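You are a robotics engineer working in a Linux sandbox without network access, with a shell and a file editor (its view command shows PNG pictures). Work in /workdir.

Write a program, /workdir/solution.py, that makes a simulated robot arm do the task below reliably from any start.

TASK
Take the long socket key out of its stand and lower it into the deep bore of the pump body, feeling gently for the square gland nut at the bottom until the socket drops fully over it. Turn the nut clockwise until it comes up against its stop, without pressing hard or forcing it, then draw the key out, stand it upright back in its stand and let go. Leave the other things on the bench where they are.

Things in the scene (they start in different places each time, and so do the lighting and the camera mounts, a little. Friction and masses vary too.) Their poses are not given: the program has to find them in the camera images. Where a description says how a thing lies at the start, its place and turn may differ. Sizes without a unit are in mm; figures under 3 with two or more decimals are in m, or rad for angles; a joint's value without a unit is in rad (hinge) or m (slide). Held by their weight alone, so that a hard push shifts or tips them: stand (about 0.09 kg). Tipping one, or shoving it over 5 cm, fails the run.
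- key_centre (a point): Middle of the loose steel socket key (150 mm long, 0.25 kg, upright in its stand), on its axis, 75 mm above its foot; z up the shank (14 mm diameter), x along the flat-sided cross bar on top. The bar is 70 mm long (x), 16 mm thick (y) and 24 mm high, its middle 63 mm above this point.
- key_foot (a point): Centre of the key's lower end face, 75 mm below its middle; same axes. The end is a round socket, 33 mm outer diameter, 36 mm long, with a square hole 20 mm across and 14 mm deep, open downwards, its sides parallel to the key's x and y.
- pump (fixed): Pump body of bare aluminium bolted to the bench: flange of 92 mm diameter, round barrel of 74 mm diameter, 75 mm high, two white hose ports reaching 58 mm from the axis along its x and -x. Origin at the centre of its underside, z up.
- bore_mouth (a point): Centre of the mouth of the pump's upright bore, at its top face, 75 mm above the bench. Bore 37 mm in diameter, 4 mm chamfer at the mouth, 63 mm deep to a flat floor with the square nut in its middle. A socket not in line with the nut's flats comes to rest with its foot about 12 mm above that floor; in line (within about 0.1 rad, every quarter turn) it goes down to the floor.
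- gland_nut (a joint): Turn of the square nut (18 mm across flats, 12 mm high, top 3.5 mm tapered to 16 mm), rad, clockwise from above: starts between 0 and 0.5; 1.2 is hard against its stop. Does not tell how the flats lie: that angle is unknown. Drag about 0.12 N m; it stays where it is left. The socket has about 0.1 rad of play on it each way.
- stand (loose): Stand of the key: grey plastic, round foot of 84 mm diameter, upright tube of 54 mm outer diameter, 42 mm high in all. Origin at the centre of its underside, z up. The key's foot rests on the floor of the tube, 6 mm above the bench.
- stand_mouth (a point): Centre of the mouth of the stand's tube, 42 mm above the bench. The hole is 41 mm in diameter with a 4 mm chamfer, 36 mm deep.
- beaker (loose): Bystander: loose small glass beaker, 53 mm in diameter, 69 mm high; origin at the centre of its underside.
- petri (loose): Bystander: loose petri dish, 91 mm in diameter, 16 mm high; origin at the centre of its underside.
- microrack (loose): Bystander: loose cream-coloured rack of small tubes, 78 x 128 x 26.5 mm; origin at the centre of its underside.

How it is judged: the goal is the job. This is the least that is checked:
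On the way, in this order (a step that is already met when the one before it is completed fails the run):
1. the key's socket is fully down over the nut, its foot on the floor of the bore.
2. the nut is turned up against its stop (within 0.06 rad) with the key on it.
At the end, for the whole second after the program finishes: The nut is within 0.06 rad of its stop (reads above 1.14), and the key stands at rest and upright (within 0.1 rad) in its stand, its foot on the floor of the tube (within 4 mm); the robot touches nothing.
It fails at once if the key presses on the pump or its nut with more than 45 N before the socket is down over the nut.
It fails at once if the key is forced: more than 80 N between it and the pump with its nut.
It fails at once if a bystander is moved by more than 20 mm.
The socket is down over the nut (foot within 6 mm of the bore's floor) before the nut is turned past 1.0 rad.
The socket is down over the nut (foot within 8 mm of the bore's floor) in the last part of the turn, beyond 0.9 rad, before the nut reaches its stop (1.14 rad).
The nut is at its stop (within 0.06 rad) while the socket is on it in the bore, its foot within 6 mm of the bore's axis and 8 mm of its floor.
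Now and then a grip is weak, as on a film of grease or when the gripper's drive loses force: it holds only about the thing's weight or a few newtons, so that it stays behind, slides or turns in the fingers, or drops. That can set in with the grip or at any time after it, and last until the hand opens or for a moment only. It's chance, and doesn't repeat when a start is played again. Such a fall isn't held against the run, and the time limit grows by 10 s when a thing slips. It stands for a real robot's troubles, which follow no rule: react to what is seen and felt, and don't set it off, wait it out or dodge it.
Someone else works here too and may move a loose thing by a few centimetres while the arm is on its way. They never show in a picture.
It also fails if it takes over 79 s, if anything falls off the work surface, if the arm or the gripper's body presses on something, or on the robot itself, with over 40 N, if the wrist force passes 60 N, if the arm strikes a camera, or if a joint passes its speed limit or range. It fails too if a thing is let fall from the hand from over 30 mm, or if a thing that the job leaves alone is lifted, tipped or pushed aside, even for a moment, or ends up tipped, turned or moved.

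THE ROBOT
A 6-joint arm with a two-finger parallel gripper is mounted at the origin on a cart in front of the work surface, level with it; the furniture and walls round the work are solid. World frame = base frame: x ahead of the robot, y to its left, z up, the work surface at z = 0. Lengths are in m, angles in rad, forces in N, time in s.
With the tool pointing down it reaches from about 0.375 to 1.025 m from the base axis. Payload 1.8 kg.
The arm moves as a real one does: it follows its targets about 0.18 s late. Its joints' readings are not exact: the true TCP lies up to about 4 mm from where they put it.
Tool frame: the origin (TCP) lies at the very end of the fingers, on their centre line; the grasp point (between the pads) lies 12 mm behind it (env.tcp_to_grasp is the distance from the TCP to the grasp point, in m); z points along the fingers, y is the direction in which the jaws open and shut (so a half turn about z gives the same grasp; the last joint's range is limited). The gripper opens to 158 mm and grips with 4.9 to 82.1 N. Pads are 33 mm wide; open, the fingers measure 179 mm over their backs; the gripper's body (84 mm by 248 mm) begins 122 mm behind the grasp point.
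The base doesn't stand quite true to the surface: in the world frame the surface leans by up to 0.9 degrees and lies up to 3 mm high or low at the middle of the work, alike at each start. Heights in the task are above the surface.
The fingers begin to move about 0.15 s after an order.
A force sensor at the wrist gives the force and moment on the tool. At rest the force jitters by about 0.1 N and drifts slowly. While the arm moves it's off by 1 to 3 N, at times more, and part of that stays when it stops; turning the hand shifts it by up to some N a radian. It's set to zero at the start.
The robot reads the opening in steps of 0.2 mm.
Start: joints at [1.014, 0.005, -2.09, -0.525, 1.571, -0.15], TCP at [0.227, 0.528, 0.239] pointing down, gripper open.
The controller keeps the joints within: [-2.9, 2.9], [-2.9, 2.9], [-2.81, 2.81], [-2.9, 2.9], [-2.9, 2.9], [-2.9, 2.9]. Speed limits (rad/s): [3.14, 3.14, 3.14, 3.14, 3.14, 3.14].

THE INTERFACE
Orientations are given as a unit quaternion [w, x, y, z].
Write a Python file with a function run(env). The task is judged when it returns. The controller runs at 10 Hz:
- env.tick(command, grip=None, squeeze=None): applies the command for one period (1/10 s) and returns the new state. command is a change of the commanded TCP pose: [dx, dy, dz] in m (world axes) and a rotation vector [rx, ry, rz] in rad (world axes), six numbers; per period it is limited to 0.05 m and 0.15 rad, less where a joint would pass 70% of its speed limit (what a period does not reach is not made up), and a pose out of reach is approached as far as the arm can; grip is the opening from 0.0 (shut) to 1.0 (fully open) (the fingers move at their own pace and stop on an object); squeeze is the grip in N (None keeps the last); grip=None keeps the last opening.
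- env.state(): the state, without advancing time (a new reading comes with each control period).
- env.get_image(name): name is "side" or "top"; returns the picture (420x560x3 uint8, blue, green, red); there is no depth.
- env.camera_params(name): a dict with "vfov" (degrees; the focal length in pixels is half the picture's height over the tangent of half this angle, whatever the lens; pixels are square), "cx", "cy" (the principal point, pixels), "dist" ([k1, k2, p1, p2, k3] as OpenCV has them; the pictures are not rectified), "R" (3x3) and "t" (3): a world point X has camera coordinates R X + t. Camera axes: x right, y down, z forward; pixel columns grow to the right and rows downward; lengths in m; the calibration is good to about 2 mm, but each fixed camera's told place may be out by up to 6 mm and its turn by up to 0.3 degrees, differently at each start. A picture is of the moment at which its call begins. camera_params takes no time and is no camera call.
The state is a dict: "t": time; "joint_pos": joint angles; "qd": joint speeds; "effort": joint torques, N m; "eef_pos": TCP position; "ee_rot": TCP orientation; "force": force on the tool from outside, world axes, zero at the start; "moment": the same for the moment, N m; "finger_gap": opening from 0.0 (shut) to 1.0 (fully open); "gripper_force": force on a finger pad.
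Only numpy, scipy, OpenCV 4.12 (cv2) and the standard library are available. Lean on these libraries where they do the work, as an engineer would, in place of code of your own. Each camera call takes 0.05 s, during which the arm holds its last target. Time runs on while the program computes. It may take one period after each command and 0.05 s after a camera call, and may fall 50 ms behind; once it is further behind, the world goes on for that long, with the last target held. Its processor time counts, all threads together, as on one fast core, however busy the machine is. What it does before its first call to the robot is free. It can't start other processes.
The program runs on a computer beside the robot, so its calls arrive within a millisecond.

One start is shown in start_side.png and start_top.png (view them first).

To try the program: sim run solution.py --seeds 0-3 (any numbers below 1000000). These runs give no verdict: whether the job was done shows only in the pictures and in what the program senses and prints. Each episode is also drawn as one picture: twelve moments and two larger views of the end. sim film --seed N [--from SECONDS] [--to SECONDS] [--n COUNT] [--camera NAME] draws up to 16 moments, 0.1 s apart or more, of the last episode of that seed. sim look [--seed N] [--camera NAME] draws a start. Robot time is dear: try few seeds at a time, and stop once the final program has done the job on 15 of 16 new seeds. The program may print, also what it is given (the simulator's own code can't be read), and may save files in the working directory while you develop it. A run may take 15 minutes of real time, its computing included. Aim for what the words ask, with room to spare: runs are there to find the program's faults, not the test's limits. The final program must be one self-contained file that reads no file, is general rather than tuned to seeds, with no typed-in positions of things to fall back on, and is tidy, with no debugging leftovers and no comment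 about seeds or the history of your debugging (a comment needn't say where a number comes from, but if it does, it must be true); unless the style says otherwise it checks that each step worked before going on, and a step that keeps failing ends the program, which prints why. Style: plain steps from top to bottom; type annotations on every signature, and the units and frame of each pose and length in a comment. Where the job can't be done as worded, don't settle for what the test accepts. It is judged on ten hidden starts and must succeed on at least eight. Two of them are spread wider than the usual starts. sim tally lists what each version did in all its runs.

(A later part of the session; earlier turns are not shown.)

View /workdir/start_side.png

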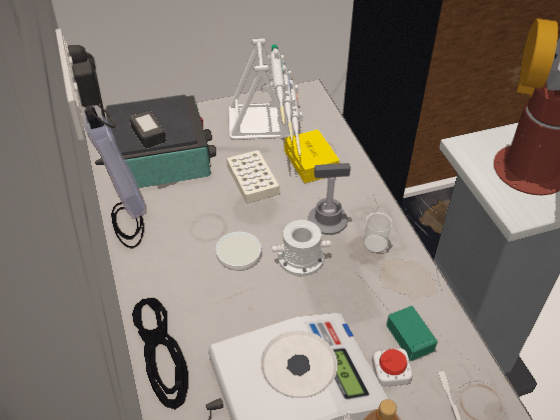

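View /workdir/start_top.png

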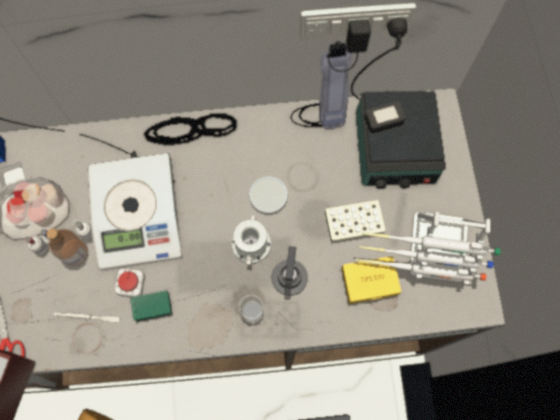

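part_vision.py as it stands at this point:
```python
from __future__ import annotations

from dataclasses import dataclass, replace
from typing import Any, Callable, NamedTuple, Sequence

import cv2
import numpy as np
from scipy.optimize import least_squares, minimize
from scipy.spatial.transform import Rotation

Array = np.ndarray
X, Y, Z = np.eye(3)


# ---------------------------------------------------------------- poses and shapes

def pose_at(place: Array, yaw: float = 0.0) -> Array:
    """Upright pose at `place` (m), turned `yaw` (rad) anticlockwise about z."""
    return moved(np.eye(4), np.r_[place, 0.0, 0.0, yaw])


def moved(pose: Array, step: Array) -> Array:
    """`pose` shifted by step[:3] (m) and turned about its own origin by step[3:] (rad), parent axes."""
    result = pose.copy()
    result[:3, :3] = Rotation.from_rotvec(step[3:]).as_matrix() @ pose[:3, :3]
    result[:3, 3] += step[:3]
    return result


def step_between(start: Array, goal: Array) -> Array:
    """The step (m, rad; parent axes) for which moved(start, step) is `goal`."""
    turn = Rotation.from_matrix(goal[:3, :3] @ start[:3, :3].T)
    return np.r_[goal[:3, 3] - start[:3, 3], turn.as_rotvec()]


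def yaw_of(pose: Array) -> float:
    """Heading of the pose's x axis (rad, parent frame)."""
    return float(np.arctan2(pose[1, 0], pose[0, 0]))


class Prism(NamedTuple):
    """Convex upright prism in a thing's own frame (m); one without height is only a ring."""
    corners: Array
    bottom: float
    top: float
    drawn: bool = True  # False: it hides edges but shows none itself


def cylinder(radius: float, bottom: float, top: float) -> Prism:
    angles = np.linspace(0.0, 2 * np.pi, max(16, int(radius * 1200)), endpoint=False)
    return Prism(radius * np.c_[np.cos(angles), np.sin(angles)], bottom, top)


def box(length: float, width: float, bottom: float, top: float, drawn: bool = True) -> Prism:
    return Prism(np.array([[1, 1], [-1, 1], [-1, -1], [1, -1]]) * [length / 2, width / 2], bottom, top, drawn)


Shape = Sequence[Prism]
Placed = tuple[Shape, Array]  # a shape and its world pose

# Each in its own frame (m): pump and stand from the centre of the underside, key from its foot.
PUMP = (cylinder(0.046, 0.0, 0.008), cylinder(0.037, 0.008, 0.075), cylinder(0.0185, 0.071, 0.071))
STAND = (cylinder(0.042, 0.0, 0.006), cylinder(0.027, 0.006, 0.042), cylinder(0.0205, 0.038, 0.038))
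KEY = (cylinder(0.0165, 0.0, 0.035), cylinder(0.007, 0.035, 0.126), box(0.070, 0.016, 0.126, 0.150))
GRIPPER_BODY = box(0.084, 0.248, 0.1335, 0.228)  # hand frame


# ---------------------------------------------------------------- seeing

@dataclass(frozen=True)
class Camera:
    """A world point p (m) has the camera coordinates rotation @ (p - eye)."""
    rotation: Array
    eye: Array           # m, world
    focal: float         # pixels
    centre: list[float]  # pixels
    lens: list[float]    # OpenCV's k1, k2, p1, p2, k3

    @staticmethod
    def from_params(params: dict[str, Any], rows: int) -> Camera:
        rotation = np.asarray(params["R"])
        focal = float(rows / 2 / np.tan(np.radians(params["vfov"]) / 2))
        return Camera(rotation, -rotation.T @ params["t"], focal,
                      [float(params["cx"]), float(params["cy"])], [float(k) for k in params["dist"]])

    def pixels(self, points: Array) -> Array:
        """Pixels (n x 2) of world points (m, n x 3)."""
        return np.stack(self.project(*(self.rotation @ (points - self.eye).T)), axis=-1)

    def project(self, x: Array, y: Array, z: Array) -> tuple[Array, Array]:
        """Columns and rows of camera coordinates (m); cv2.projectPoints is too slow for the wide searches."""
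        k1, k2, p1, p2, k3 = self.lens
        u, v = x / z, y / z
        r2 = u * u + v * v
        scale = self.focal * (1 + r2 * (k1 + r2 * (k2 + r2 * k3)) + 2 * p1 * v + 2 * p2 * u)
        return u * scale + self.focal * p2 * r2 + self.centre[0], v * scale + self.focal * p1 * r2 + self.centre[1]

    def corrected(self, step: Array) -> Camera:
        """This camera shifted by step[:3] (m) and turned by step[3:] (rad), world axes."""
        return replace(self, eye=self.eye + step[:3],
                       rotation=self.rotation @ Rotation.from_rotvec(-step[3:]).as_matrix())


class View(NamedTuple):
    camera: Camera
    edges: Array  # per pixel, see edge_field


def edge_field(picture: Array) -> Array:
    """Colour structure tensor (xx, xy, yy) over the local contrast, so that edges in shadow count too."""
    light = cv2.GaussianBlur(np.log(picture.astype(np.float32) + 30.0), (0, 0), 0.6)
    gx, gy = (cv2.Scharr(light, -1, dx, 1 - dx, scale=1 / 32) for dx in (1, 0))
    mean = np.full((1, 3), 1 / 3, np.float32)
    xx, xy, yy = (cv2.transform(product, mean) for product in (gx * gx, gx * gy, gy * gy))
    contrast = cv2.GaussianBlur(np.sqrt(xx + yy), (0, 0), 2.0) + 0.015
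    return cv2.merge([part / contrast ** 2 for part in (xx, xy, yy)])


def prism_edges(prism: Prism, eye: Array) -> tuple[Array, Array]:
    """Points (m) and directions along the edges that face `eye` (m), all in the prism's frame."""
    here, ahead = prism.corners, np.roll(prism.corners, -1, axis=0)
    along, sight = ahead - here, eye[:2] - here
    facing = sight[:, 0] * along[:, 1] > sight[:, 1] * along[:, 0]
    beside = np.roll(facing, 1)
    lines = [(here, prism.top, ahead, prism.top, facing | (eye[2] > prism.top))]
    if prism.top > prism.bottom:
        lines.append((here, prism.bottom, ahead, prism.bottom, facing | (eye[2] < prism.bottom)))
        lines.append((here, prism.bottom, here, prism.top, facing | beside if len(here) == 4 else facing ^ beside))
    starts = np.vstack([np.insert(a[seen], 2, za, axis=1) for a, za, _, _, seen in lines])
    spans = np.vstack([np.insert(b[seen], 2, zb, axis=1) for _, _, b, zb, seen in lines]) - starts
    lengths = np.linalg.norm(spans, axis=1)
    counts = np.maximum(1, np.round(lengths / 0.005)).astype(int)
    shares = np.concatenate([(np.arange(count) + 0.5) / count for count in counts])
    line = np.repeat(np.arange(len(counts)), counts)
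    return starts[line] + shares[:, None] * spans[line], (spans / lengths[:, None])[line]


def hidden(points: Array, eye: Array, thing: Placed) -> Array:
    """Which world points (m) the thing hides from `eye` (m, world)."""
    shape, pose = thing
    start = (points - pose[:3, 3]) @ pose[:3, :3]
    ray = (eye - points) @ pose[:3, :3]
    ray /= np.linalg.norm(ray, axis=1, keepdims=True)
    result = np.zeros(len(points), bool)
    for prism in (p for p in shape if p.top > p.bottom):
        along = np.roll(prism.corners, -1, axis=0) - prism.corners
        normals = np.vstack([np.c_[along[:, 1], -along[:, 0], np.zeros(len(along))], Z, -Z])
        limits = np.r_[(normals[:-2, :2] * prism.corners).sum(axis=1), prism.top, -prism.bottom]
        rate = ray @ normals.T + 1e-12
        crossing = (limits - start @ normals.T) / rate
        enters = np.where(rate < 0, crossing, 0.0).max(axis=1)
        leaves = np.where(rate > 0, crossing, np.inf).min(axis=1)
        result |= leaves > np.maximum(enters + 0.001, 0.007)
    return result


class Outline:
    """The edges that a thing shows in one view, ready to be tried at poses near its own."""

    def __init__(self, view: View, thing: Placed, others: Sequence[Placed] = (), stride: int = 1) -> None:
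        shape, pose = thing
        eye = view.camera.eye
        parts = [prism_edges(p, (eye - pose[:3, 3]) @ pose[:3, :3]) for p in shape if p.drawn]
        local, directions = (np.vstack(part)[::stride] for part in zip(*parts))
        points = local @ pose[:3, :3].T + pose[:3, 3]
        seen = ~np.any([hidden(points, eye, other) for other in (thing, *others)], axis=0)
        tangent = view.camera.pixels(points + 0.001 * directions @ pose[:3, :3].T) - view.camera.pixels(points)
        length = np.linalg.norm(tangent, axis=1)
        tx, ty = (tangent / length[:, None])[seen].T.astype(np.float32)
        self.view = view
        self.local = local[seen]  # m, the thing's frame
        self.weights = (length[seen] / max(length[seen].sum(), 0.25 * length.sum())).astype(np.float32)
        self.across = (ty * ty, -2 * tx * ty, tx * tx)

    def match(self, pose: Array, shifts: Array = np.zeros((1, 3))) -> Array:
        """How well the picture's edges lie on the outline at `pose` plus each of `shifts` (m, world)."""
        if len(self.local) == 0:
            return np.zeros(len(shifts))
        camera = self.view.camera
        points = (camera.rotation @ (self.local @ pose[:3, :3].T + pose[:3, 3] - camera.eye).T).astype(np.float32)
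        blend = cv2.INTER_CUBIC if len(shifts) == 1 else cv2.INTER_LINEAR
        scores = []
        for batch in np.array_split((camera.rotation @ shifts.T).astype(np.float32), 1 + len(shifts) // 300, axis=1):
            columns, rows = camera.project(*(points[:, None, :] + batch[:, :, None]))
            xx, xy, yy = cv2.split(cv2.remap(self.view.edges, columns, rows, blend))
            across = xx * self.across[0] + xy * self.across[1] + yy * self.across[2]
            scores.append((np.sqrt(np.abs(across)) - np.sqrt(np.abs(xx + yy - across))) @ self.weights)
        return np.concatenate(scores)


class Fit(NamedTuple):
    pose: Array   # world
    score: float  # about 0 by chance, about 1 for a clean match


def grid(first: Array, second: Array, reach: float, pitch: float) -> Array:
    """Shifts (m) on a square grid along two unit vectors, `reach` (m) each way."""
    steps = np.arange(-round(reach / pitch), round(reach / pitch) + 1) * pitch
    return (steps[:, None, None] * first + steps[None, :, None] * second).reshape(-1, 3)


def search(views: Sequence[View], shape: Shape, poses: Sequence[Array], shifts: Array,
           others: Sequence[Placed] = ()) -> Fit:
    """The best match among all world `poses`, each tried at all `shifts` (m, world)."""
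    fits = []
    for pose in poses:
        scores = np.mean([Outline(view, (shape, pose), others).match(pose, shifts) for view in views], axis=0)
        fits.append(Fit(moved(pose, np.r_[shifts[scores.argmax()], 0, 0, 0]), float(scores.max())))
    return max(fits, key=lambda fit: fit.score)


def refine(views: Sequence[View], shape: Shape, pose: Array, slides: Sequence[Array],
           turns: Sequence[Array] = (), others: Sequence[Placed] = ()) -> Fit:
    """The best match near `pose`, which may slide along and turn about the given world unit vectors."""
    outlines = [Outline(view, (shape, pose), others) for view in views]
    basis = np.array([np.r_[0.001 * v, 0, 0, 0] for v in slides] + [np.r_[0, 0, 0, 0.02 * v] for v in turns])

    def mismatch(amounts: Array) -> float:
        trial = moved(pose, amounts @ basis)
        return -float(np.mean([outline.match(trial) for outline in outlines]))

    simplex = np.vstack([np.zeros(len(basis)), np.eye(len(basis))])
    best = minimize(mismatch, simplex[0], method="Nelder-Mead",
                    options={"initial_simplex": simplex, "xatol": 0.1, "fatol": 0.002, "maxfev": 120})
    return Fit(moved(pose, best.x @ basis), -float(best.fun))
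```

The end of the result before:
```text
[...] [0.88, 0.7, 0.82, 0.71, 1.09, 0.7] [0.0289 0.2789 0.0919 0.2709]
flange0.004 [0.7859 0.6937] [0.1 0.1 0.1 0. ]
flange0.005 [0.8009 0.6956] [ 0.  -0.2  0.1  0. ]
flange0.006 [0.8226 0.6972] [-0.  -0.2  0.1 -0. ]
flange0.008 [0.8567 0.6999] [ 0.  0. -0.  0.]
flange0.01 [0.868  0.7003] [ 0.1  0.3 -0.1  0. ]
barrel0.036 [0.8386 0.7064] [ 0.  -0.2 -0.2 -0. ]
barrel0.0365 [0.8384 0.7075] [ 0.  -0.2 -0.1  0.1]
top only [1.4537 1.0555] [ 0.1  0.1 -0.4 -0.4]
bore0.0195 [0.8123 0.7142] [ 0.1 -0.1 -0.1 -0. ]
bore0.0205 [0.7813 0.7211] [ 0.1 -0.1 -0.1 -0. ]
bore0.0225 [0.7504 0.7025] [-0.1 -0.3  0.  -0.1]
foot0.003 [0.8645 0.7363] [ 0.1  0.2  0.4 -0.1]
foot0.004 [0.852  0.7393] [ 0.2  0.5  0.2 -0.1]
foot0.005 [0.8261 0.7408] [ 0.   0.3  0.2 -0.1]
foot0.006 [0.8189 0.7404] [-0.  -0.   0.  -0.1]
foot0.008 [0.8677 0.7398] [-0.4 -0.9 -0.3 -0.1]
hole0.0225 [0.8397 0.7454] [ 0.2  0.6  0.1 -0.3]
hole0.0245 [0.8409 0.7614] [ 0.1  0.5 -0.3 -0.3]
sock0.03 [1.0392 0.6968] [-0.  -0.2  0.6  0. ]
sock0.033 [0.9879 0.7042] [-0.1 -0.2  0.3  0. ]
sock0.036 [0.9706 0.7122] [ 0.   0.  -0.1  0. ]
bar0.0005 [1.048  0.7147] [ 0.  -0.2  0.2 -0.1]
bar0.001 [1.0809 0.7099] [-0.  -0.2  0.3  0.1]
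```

```bash
cd /workdir; python3 - <<'E'
s=open('part_vision.py').read()
a=s.index('PUMP = ('); b=s.index('# ---------------------------------------------------------------- seeing')
s=s[:a]+'''PUMP = (cylinder(0.046, 0.0, 0.009), cylinder(0.037, 0.009, 0.075), cylinder(0.0185, 0.071, 0.071))
STAND = (cylinder(0.042, 0.0, 0.003), cylinder(0.027, 0.008, 0.042), cylinder(0.0225, 0.040, 0.040))
KEY = (cylinder(0.0165, 0.0, 0.031), cylinder(0.007, 0.031, 0.126), box(0.068, 0.0145, 0.127, 0.149))
HOUSING = (box(0.050, 0.250, 0.1505, 0.248),)  # the gripper's red housing, hand frame


'''+s[b:]
open('part_vision.py','w').write(s)
E
cat > rec.py <<'E'


# ---- development recorder
_run = run
def run(env):
    import pickle, os, traceback
    rec={'ticks':[],'imgs':[],'p':{n:env.camera_params(n) for n in ('side','top')}}
    class P:
        tcp_to_grasp=env.tcp_to_grasp
        def tick(s,c,grip=None,squeeze=None):
            st=env.tick(c,grip=grip,squeeze=squeeze); rec['ticks'].append(dict(st,cmd=np.array(c),grip=grip,sq=squeeze)); return st
        def state(s): return env.state()
        def camera_params(s,n): return env.camera_params(n)
        def get_image(s,n):
            st=env.state(); im=env.get_image(n); rec['imgs'].append((n,st,im)); return im
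    try: _run(P())
    except Exception: print(traceback.format_exc())
    finally:
        f='data/r_%d.pkl'%int(rec['imgs'][0][2].sum()); pickle.dump(rec,open(f,'wb')); print('REC',f)
E
cat > go.sh <<'E'
#!/bin/bash
# go.sh program seeds tag
cat $1 rec.py > dev.py
sim run dev.py --seeds $2 > log_$3 2>&1
python3 - <<P
import re,os
t=open('log_$3').read()
for b in re.split(r'(?m)^(?=seed \d+: )',t):
    m=re.match(r'seed (\d+):',b); f=re.search(r'REC (\S+)',b)
    if m and f: os.rename(f[1],'data/$3_%s.pkl'%m[1])
print(re.sub(r'.*REC .*\n','',t))
P
E
chmod +x go.sh
cat > probe3_tail.py <<'E'

def hand_pose(st):
    T=np.eye(4); T[:3,:3]=Rotation.from_quat(np.roll(st['ee_rot'],-1)).as_matrix()@np.diag([1,-1,-1]); T[:3,3]=st['eef_pos']; return T
def run(env):
    names=('side','top')
    cams=[Camera.from_params(env.camera_params(n),420) for n in names]
    def look(): return [View(c,edge_field(env.get_image(n))) for c,n in zip(cams,names)]
    V=look()
    p=candidates(V,PUMP,1)[0]; s=candidates(V,STAND,1)[0]
    P=[fit_flat([v],PUMP,p,.014) for v in V]; S=[fit_flat([v],STAND,s,.014) for v in V]
    K=[fit_upright_key([v],s.pose[:3,3]+[0,0,.006],.004,[(STAND,s.pose)]) for v,s in zip(V,S)]
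    pump=np.mean([a.pose[:3,3] for a in P],0); key=np.mean([a.pose[:3,3] for a in K],0); yaw=yaw_of(K[0].pose)
    tgt=hand_pose(env.state())
    def tick(d,**k):
        nonlocal tgt
        tgt=moved(tgt,d); return env.tick(d,**k)
    def move(g,T,wait=5,**k):
        d=step_between(tgt,g); u=np.linspace(0,1,int(T*10)+1); u=u*u*(3-2*u)
        for a in np.diff(u): tick(d*a,**k)
        for _ in range(wait): tick(np.zeros(6))
    def snap():
        for n in names: env.get_image(n)
    move(pose_at([.55,.25,.22],.3),2.4,grip=.4); snap(); tgt=hand_pose(env.state())
    move(pose_at([.62,.1,.21],1.5),1.5); snap()
    move(pose_at([.5,.0,.21],-.8),2.5); snap()
    move(pose_at(key+[0,0,.2],yaw),1.3); snap()
    move(pose_at(key+[0,0,.118],yaw),1.); snap()
    move(tgt,.2,grip=0,squeeze=40); snap()
    f0=env.state()['force'][2]; print('press',env.state()['t'])
    for i in range(40):
        st=tick(np.r_[0,0,-.0002,0,0,0])
        if st['force'][2]-f0>10: break
    for i in range(12): tick(np.zeros(6))
    move(pose_at(key+[0,0,.21],yaw),1.5); snap()
    move(pose_at(pump+[0,0,.215],yaw),1.5); snap()
    move(pose_at(pump+[.028,0,.203],yaw),.6); snap()
    f0=env.state()['force'][2]; print('touch',env.state()['t'])
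    for i in range(60):
        st=tick(np.r_[0,0,-.0006,0,0,0])
        if st['force'][2]-f0>3: break
    for i in range(12): tick(np.zeros(6))
E
cat part_vision.py part_find.py probe3_tail.py > probe3.py; ./go.sh probe3.py 1-2 p3
cat > show.py <<'E'
import pickle,sys,numpy as np
from scipy.spatial.transform import Rotation
np.set_printoptions(precision=2,suppress=True,linewidth=200,floatmode='fixed',sign=' ')
d=pickle.load(open('data/%s.pkl'%sys.argv[1],'rb')); a,b=map(float,sys.argv[2:4]); k=int(sys.argv[4]) if len(sys.argv)>4 else 1
c=np.cumsum([s['cmd'] for s in d['ticks']],0); i0=None
for i,s in enumerate(d['ticks']):
    if a<=s['t']<=b:
        R=Rotation.from_quat(np.roll(s['ee_rot'],-1)).as_matrix(); yaw=np.arctan2(R[1,0],R[0,0])
        if i0 is None: i0=i; p0=s['eef_pos'].copy(); y0=yaw; print(p0*1e3,yaw)
        if (i-i0)%k==0: print('%.1f'%s['t'],'c',' '.join('%6.1f'%x for x in (c[i]-c[i0])[:3]*1e3),'%5.2f'%(c[i,5]-c[i0,5]),'|p',' '.join('%6.1f'%x for x in (s['eef_pos']-p0)*1e3),'%5.2f'%(yaw-y0),'|F',' '.join('%5.1f'%x for x in s['force']),'|M',' '.join('%6.3f'%x for x in s['moment']),'|g %.1f %.0f'%(s['finger_gap']*158,s['gripper_force']))
E
```

```text
seed 1: ran (25.02 s, 0.12 s of it while the program computed)
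  peaks (forces smoothed over 0.04 s; joint_speed as a share of its limit): {'wrist_N': 12.94, 'joint_speed': 0.46}
  printed:
    press 12.725
    touch 20.825
seed 2: ran (25.21 s, 0.11 s of it while the program computed)
  peaks (forces smoothed over 0.04 s; joint_speed as a share of its limit): {'wrist_N': 12.61, 'joint_speed': 0.46}
  printed:
    press 12.7083
    touch 20.4083
seed 1 drawn, picture: /workdir/pics/film_20_1.png
seed 2 drawn, picture: /workdir/pics/film_20_2.png
2 run
```

```bash
cd /workdir; python3 show.py p3_1 12.7 18; python3 show.py p3_1 20.8 25;python3 show.py p3_2 22 25.2
```

View /workdir/pics/film_20_1.png

```text
[ 592.74   25.83  124.08] -0.20750736905746409
12.8 c    0.0    0.0    0.0  0.00 |p    0.0    0.0    0.0  0.00 |F  -0.7   0.6   0.3 |M  0.204 -0.022 -0.004 |g 15.9 40
12.9 c    0.0    0.0   -0.2  0.00 |p   -0.0    0.0    0.0  0.00 |F  -0.6   0.5   0.3 |M  0.228 -0.028 -0.002 |g 15.9 40
13.0 c    0.0    0.0   -0.4  0.00 |p    0.2   -0.1   -0.0  0.00 |F  -1.5   0.6   2.1 |M  0.248  0.247  0.002 |g 15.9 40
13.1 c    0.0    0.0   -0.6  0.00 |p    0.5   -0.2   -0.0  0.00 |F  -1.5   0.6   2.7 |M  0.227  0.335  0.002 |g 15.9 40
13.2 c    0.0    0.0   -0.8  0.00 |p    0.5   -0.2   -0.0  0.00 |F  -2.3   0.4   4.8 |M  0.250  0.572  0.007 |g 15.9 40
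13.3 c    0.0    0.0   -1.0  0.00 |p    0.6   -0.3   -0.1  0.00 |F  -2.6   0.6   6.1 |M  0.250  0.708  0.023 |g 15.9 40
13.4 c    0.0    0.0   -1.2  0.00 |p    0.8   -0.3   -0.1  0.00 |F  -2.6   0.4   6.2 |M  0.244  0.693  0.022 |g 15.9 40
13.5 c    0.0    0.0   -1.4  0.00 |p    1.0   -0.4   -0.1  0.00 |F  -2.6   0.5   6.5 |M  0.214  0.711  0.024 |g 15.9 40
13.6 c    0.0    0.0   -1.6  0.00 |p    1.2   -0.4   -0.1  0.00 |F  -2.7   0.4   7.7 |M  0.236  0.872  0.014 |g 15.9 40
13.7 c    0.0    0.0   -1.8  0.00 |p    1.4   -0.4   -0.1  0.00 |F  -3.1   0.5   8.1 |M  0.226  0.955  0.016 |g 15.9 40
13.8 c    0.0    0.0   -2.0  0.00 |p    1.6   -0.5   -0.1  0.00 |F  -3.0   0.6   8.3 |M  0.220  1.000  0.015 |g 15.9 40
13.9 c    0.0    0.0   -2.2  0.00 |p    1.8   -0.5   -0.1  0.00 |F  -3.3   0.7   8.8 |M  0.212  1.025  0.017 |g 15.9 40
14.0 c    0.0    0.0   -2.4  0.00 |p    2.0   -0.5   -0.1  0.00 |F  -3.2   0.3   9.4 |M  0.208  1.037  0.014 |g 15.9 40
14.1 c    0.0    0.0   -2.6  0.00 |p    2.2   -0.6   -0.1  0.00 |F  -3.2   0.6   9.9 |M  0.188  1.023  0.013 |g 15.9 40
14.2 c    0.0    0.0   -2.8  0.00 |p    2.3   -0.6   -0.1  0.00 |F  -4.1   0.5  11.7 |M  0.221  1.318  0.016 |g 15.9 40
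14.3 c    0.0    0.0   -2.8  0.00 |p    2.5   -0.6   -0.1  0.00 |F  -3.9   0.5  11.8 |M  0.234  1.281  0.025 |g 15.9 40
14.4 c    0.0    0.0   -2.8  0.00 |p    2.5   -0.6   -0.1  0.00 |F  -4.2   0.4  12.3 |M  0.229  1.391  0.019 |g 15.9 40
14.5 c    0.0    0.0   -2.8  0.00 |p    2.6   -0.6   -0.1  0.00 |F  -3.7   0.5  11.1 |M  0.189  1.075  0.010 |g 15.9 40
14.6 c    0.0    0.0   -2.8  0.00 |p    2.6   -0.6   -0.1  0.00 |F  -3.7   0.5  11.6 |M  0.219  1.188  0.012 |g 15.9 40
14.7 c    0.0    0.0   -2.8  0.00 |p    2.6   -0.6   -0.1  0.00 |F  -3.8   0.4  11.7 |M  0.233  1.194  0.024 |g 15.9 40
14.8 c    0.0    0.0   -2.8  0.00 |p    2.6   -0.6   -0.1  0.00 |F  -3.8   0.3  11.8 |M  0.211  1.193  0.021 |g 15.9 40
14.9 c    0.0    0.0   -2.8  0.00 |p    2.6   -0.6   -0.1  0.00 |F  -3.8   0.4  11.7 |M  0.213  1.183  0.010 |g 15.9 40
15.0 c    0.0    0.0   -2.8  0.00 |p    2.6   -0.6   -0.1  0.00 |F  -3.8   0.3  11.7 |M  0.221  1.198  0.010 |g 15.9 40
15.1 c    0.0    0.0   -2.8  0.00 |p    2.6   -0.6   -0.1  0.00 |F  -3.9   0.4  11.8 |M  0.213  1.178  0.021 |g 15.9 40
15.2 c    0.0    0.0   -2.8  0.00 |p    2.6   -0.6   -0.1  0.00 |F  -3.8   0.5  11.7 |M  0.207  1.185  0.010 |g 15.9 40
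15.3 c    0.0    0.0   -2.8  0.00 |p    2.6   -0.6   -0.1  0.00 |F  -3.7   0.4  11.7 |M  0.203  1.191  0.013 |g 15.9 40
15.4 c    0.0    0.0   -2.8  0.00 |p    2.6   -0.6   -0.1  0.00 |F  -3.7   0.4  11.7 |M  0.216  1.182  0.011 |g 15.9 40
15.5 c    0.0    0.0   -1.6  0.00 |p    2.6   -0.6   -0.1  0.00 |F  -3.8   0.4  11.7 |M  0.211  1.193  0.009 |g 15.9 40
15.6 c    0.0    0.0    1.8  0.00 |p    2.6   -0.6   -0.1  0.00 |F  -3.7   0.4  11.6 |M  0.218  1.196  0.005 |g 15.9 40
15.7 c    0.0    0.0    7.1  0.00 |p    2.5   -0.6   -0.1  0.00 |F  -2.8   0.4   9.9 |M  0.200  0.922  0.018 |g 15.9 40
15.8 c    0.0    0.0   13.9  0.00 |p   -0.3   -0.6   -0.0 -0.00 |F   0.8  -0.0   0.6 |M -0.046 -0.417 -0.000 |g 15.9 40
15.9 c    0.0    0.0   21.8  0.00 |p   -5.7    0.1    1.2 -0.00 |F  -1.5   0.5  -4.8 |M  0.017  0.120  0.004 |g 15.9 40
16.0 c    0.0    0.0   30.6  0.00 |p   -3.9   -0.3   10.6 -0.00 |F  -1.1  -0.0  -3.1 |M -0.059  0.009 -0.009 |g 15.9 40
16.1 c    0.0    0.0   40.0  0.00 |p   -0.8   -0.5   22.5 -0.00 |F  -0.6  -0.3  -2.6 |M -0.030 -0.068  0.002 |g 15.9 40
16.2 c    0.0    0.0   49.4  0.00 |p   -0.8   -0.5   31.9 -0.00 |F  -1.2   0.2  -2.9 |M -0.034  0.028  0.000 |g 15.9 40
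16.3 c    0.0    0.0   58.8  0.00 |p   -0.6   -0.5   41.6 -0.00 |F  -0.5   0.4  -2.6 |M -0.021  0.016 -0.010 |g 15.9 40
16.4 c    0.0    0.0   67.6  0.00 |p   -0.2   -0.6   51.4 -0.00 |F  -0.3  -0.2  -2.5 |M -0.034  0.005 -0.005 |g 15.9 40
16.5 c    0.0    0.0   75.5  0.00 |p   -0.2   -0.6   60.6 -0.00 |F  -1.0  -0.1  -3.1 |M -0.039  0.019 -0.004 |g 15.9 40
16.6 c    0.0    0.0   82.3  0.00 |p   -0.1   -0.6   69.1 -0.00 |F  -0.6   0.0  -2.4 |M -0.029  0.017 -0.002 |g 15.9 40
16.7 c    0.0    0.0   87.6  0.00 |p   -0.1   -0.6   76.7 -0.00 |F  -0.7   0.5  -2.6 |M -0.040  0.012 -0.012 |g 15.9 40
16.8 c    0.0    0.0   91.0  0.00 |p   -0.0   -0.4   83.0 -0.00 |F  -0.7   0.4  -2.8 |M -0.015  0.010 -0.000 |g 15.9 40
16.9 c    0.0    0.0   92.2  0.00 |p   -0.0   -0.4   87.6 -0.00 |F  -0.4  -0.1  -2.2 |M -0.046  0.012 -0.002 |g 15.9 40
17.0 c    0.0    0.0   92.2  0.00 |p   -0.0   -0.3   90.4 -0.00 |F  -0.7  -0.0  -2.2 |M -0.032  0.008 -0.008 |g 15.9 40
17.1 c    0.0    0.0   92.2  0.00 |p   -0.2   -0.3   91.2 -0.00 |F  -0.7   0.1  -2.5 |M -0.033  0.015 -0.003 |g 15.9 40
17.2 c    0.0    0.0   92.2  0.00 |p   -0.4   -0.3   91.3 -0.00 |F  -0.8   0.2  -2.8 |M -0.033  0.013 -0.007 |g 15.9 40
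17.3 c    0.0    0.0   92.2  0.00 |p   -0.4   -0.3   91.4 -0.00 |F  -0.7   0.1  -2.9 |M -0.040  0.012  0.000 |g 15.9 40
17.4 c    0.0    0.0   92.2  0.00 |p   -0.3   -0.3   91.6 -0.00 |F  -0.6   0.0  -2.9 |M -0.041  0.008 -0.008 |g 15.9 40
17.6 c   -0.8    1.9   92.2  0.00 |p   -0.2   -0.1   91.8 -0.00 |F  -0.7   0.2  -2.7 |M -0.029  0.010 -0.002 |g 15.9 40
17.7 c   -3.1    7.1   92.2  0.00 |p   -0.2   -0.2   92.2 -0.00 |F  -0.5   0.5  -2.9 |M -0.029  0.013 -0.000 |g 15.9 40
17.8 c   -6.6   15.1   92.1  0.00 |p   -0.1    1.5   93.6 -0.00 |F  -0.4  -0.7  -3.0 |M -0.147  0.004  0.006 |g 15.9 40
17.9 c  -11.1   25.5   92.0  0.00 |p   -1.5    7.8   95.1 -0.00 |F   0.3  -0.5  -1.6 |M -0.123 -0.081 -0.006 |g 15.9 40
[ 557.27  170.69  203.04] -0.20798858669050324
20.9 c    0.0    0.0    0.0  0.00 |p    0.0    0.0    0.0  0.00 |F  -0.8  -0.3  -2.3 |M -0.046  0.019  0.001 |g 15.9 40
21.0 c    0.0    0.0   -0.6  0.00 |p    0.2    0.0   -0.1 -0.00 |F  -0.7  -0.2  -2.4 |M -0.038  0.015 -0.014 |g 15.9 40
21.1 c    0.0    0.0   -1.2  0.00 |p    0.5    0.1   -0.3  0.00 |F  -0.7  -0.1  -2.4 |M -0.033  0.005 -0.013 |g 15.9 40
21.2 c    0.0    0.0   -1.8  0.00 |p    0.9    0.1   -0.5  0.00 |F  -0.7  -0.3  -2.8 |M -0.038  0.015 -0.007 |g 15.9 40
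21.3 c    0.0    0.0   -2.4  0.00 |p    1.3    0.2   -0.7  0.00 |F  -0.7  -0.0  -2.6 |M -0.050  0.018  0.001 |g 15.9 40
21.4 c    0.0    0.0   -3.0  0.00 |p    1.7    0.2   -0.9  0.00 |F  -0.7  -0.1  -2.4 |M -0.037  0.028 -0.005 |g 15.9 40
21.5 c    0.0    0.0   -3.6  0.00 |p    2.1    0.3   -1.2  0.00 |F  -0.5   0.1  -2.1 |M -0.037 -0.028 -0.012 |g 15.9 40
21.6 c    0.0    0.0   -4.2  0.00 |p    1.4    0.2   -2.5  0.00 |F  -0.9  -0.3  -2.7 |M -0.037  0.014 -0.006 |g 15.9 40
21.7 c    0.0    0.0   -4.8  0.00 |p    0.5    0.1   -3.9  0.00 |F  -0.9  -0.3  -2.3 |M -0.050  0.020 -0.002 |g 15.9 40
21.8 c    0.0    0.0   -5.4  0.00 |p    0.4    0.1   -4.6  0.00 |F  -0.5   0.2  -2.2 |M -0.049  0.003  0.003 |g 15.9 40
21.9 c    0.0    0.0   -6.0  0.00 |p    0.3    0.0   -5.4  0.00 |F  -0.9  -0.2  -2.6 |M -0.034 -0.000 -0.002 |g 15.9 40
22.0 c    0.0    0.0   -6.6  0.00 |p    0.1    0.0   -6.1  0.00 |F  -0.8  -0.0  -2.6 |M -0.031  0.030  0.000 |g 15.9 40
22.1 c    0.0    0.0   -7.2  0.00 |p    0.1    0.0   -6.7  0.00 |F  -0.6   0.0  -2.6 |M -0.037  0.008 -0.011 |g 15.9 40
22.2 c    0.0    0.0   -7.8  0.00 |p    0.1   -0.0   -7.4  0.00 |F  -0.4  -0.1  -2.4 |M -0.038  0.027 -0.003 |g 15.9 40
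22.3 c    0.0    0.0   -8.4  0.00 |p    0.3    0.0   -7.7  0.00 |F  -0.4   0.1  -2.1 |M -0.038 -0.010  0.000 |g 15.9 40
22.4 c    0.0    0.0   -9.0  0.00 |p    0.8    0.1   -7.7  0.00 |F  -1.0  -0.1   0.0 |M -0.061  0.170  0.010 |g 15.9 40
22.5 c    0.0    0.0   -9.6  0.00 |p    1.2    0.2   -7.7  0.00 |F  -1.8  -0.4   3.1 |M -0.095  0.397  0.006 |g 15.9 40
22.6 c    0.0    0.0   -9.6  0.00 |p    1.7    0.2   -7.8  0.00 |F  -2.5  -0.5   6.0 |M -0.129  0.630  0.011 |g 15.9 40
22.7 c    0.0    0.0   -9.6  0.00 |p    1.9    0.3   -7.8  0.00 |F  -2.3  -0.5   7.1 |M -0.137  0.728  0.019 |g 15.9 40
22.8 c    0.0    0.0   -9.6  0.00 |p    2.0    0.3   -7.8  0.00 |F  -2.4  -0.5   7.2 |M -0.136  0.745  0.024 |g 15.9 40
22.9 c    0.0    0.0   -9.6  0.00 |p    2.0    0.3   -7.8  0.00 |F  -2.5  -0.5   7.4 |M -0.138  0.763  0.023 |g 15.9 40
23.0 c    0.0    0.0   -9.6  0.00 |p    2.1    0.3   -7.8  0.00 |F  -2.7  -0.5   7.5 |M -0.138  0.775  0.017 |g 15.9 40
23.1 c    0.0    0.0   -9.6  0.00 |p    2.0    0.3   -7.8  0.00 |F  -2.6  -0.4   7.5 |M -0.144  0.784  0.027 |g 15.9 40
23.2 c    0.0    0.0   -9.6  0.00 |p    2.0    0.3   -7.8  0.00 |F  -2.5  -0.4   7.4 |M -0.144  0.773  0.019 |g 15.9 40
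23.3 c    0.0    0.0   -9.6  0.00 |p    2.0    0.3   -7.8  0.00 |F  -2.7  -0.4   7.4 |M -0.136  0.779  0.022 |g 15.9 40
23.4 c    0.0    0.0   -9.6  0.00 |p    2.0    0.3   -7.8  0.00 |F  -2.6  -0.4   7.5 |M -0.141  0.778  0.015 |g 15.9 40
23.5 c    0.0    0.0   -9.6  0.00 |p    2.1    0.3   -7.8  0.00 |F  -2.6  -0.4   7.5 |M -0.148  0.785  0.024 |g 15.9 40
23.6 c    0.0    0.0   -9.6  0.00 |p    2.0    0.3   -7.8  0.00 |F  -2.5  -0.5   7.5 |M -0.139  0.776  0.018 |g 15.9 40
23.7 c    0.0    0.0   -9.6  0.00 |p    2.1    0.3   -7.8  0.00 |F  -2.6  -0.4   7.4 |M -0.148  0.776  0.009 |g 15.9 40
[ 649.13    5.62  194.45] -0.32949759279775337
22.0 c    0.0    0.0    0.0  0.00 |p    0.0    0.0    0.0  0.00 |F   0.0  -0.7  -2.7 |M -0.047 -0.020 -0.004 |g 15.9 40
22.1 c    0.0    0.0   -0.6  0.00 |p   -0.0    0.0   -0.6  0.00 |F  -0.1  -0.5  -2.7 |M -0.033 -0.010  0.008 |g 15.9 40
22.2 c    0.0    0.0   -1.2  0.00 |p   -0.0    0.0   -1.2  0.00 |F  -0.2  -0.3  -2.5 |M -0.046 -0.009 -0.009 |g 15.9 40
22.3 c    0.0    0.0   -1.8  0.00 |p   -0.0    0.0   -1.8  0.00 |F  -0.1  -0.2  -2.7 |M -0.044 -0.023 -0.002 |g 15.9 40
22.4 c    0.0    0.0   -2.4  0.00 |p   -0.0    0.0   -2.4  0.00 |F  -0.2  -0.7  -2.5 |M -0.038 -0.017 -0.001 |g 15.9 40
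22.5 c    0.0    0.0   -3.0  0.00 |p   -0.0    0.0   -3.0  0.00 |F  -0.4  -0.5  -2.7 |M -0.035 -0.019 -0.001 |g 15.9 40
22.6 c    0.0    0.0   -3.6  0.00 |p    0.2   -0.0   -3.4  0.00 |F  -0.6  -0.8  -2.1 |M -0.021  0.056 -0.004 |g 15.9 40
22.7 c    0.0    0.0   -4.2  0.00 |p    0.6   -0.1   -3.4  0.00 |F  -1.0  -0.4   0.0 |M -0.007  0.215  0.012 |g 15.9 40
22.8 c    0.0    0.0   -4.2  0.00 |p    1.0   -0.1   -3.5  0.00 |F  -1.4  -0.4   2.2 |M -0.016  0.456  0.005 |g 15.9 40
22.9 c    0.0    0.0   -4.2  0.00 |p    1.2   -0.2   -3.5  0.00 |F  -1.8  -0.5   3.8 |M  0.003  0.599  0.009 |g 15.9 40
23.0 c    0.0    0.0   -4.2  0.00 |p    1.2   -0.2   -3.5  0.00 |F  -2.0  -0.4   5.2 |M  0.014  0.670  0.012 |g 15.9 40
23.1 c    0.0    0.0   -4.2  0.00 |p    1.3   -0.2   -3.5  0.00 |F  -2.0  -0.6   6.2 |M  0.004  0.709  0.009 |g 15.9 40
23.2 c    0.0    0.0   -4.2  0.00 |p    1.3   -0.2   -3.5  0.00 |F  -2.0  -0.4   6.2 |M  0.003  0.717  0.005 |g 15.9 40
23.3 c    0.0    0.0   -4.2  0.00 |p    1.3   -0.2   -3.5  0.00 |F  -2.0  -0.5   6.3 |M  0.008  0.721  0.013 |g 15.9 40
23.4 c    0.0    0.0   -4.2  0.00 |p    1.3   -0.2   -3.5  0.00 |F  -2.0  -0.4   6.2 |M  0.002  0.711  0.018 |g 15.9 40
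23.5 c    0.0    0.0   -4.2  0.00 |p    1.3   -0.2   -3.5  0.00 |F  -2.1  -0.4   6.3 |M  0.009  0.718  0.015 |g 15.9 40
23.6 c    0.0    0.0   -4.2  0.00 |p    1.3   -0.2   -3.5  0.00 |F  -2.0  -0.4   6.2 |M -0.008  0.713  0.013 |g 15.9 40
23.7 c    0.0    0.0   -4.2  0.00 |p    1.3   -0.2   -3.5  0.00 |F  -2.1  -0.5   6.2 |M -0.002  0.701  0.006 |g 15.9 40
23.8 c    0.0    0.0   -4.2  0.00 |p    1.3   -0.2   -3.5  0.00 |F  -2.2  -0.6   6.3 |M  0.005  0.705  0.017 |g 15.9 40
23.9 c    0.0    0.0   -4.2  0.00 |p    1.3   -0.2   -3.5  0.00 |F  -2.0  -0.5   6.3 |M  0.002  0.722  0.015 |g 15.9 40
```

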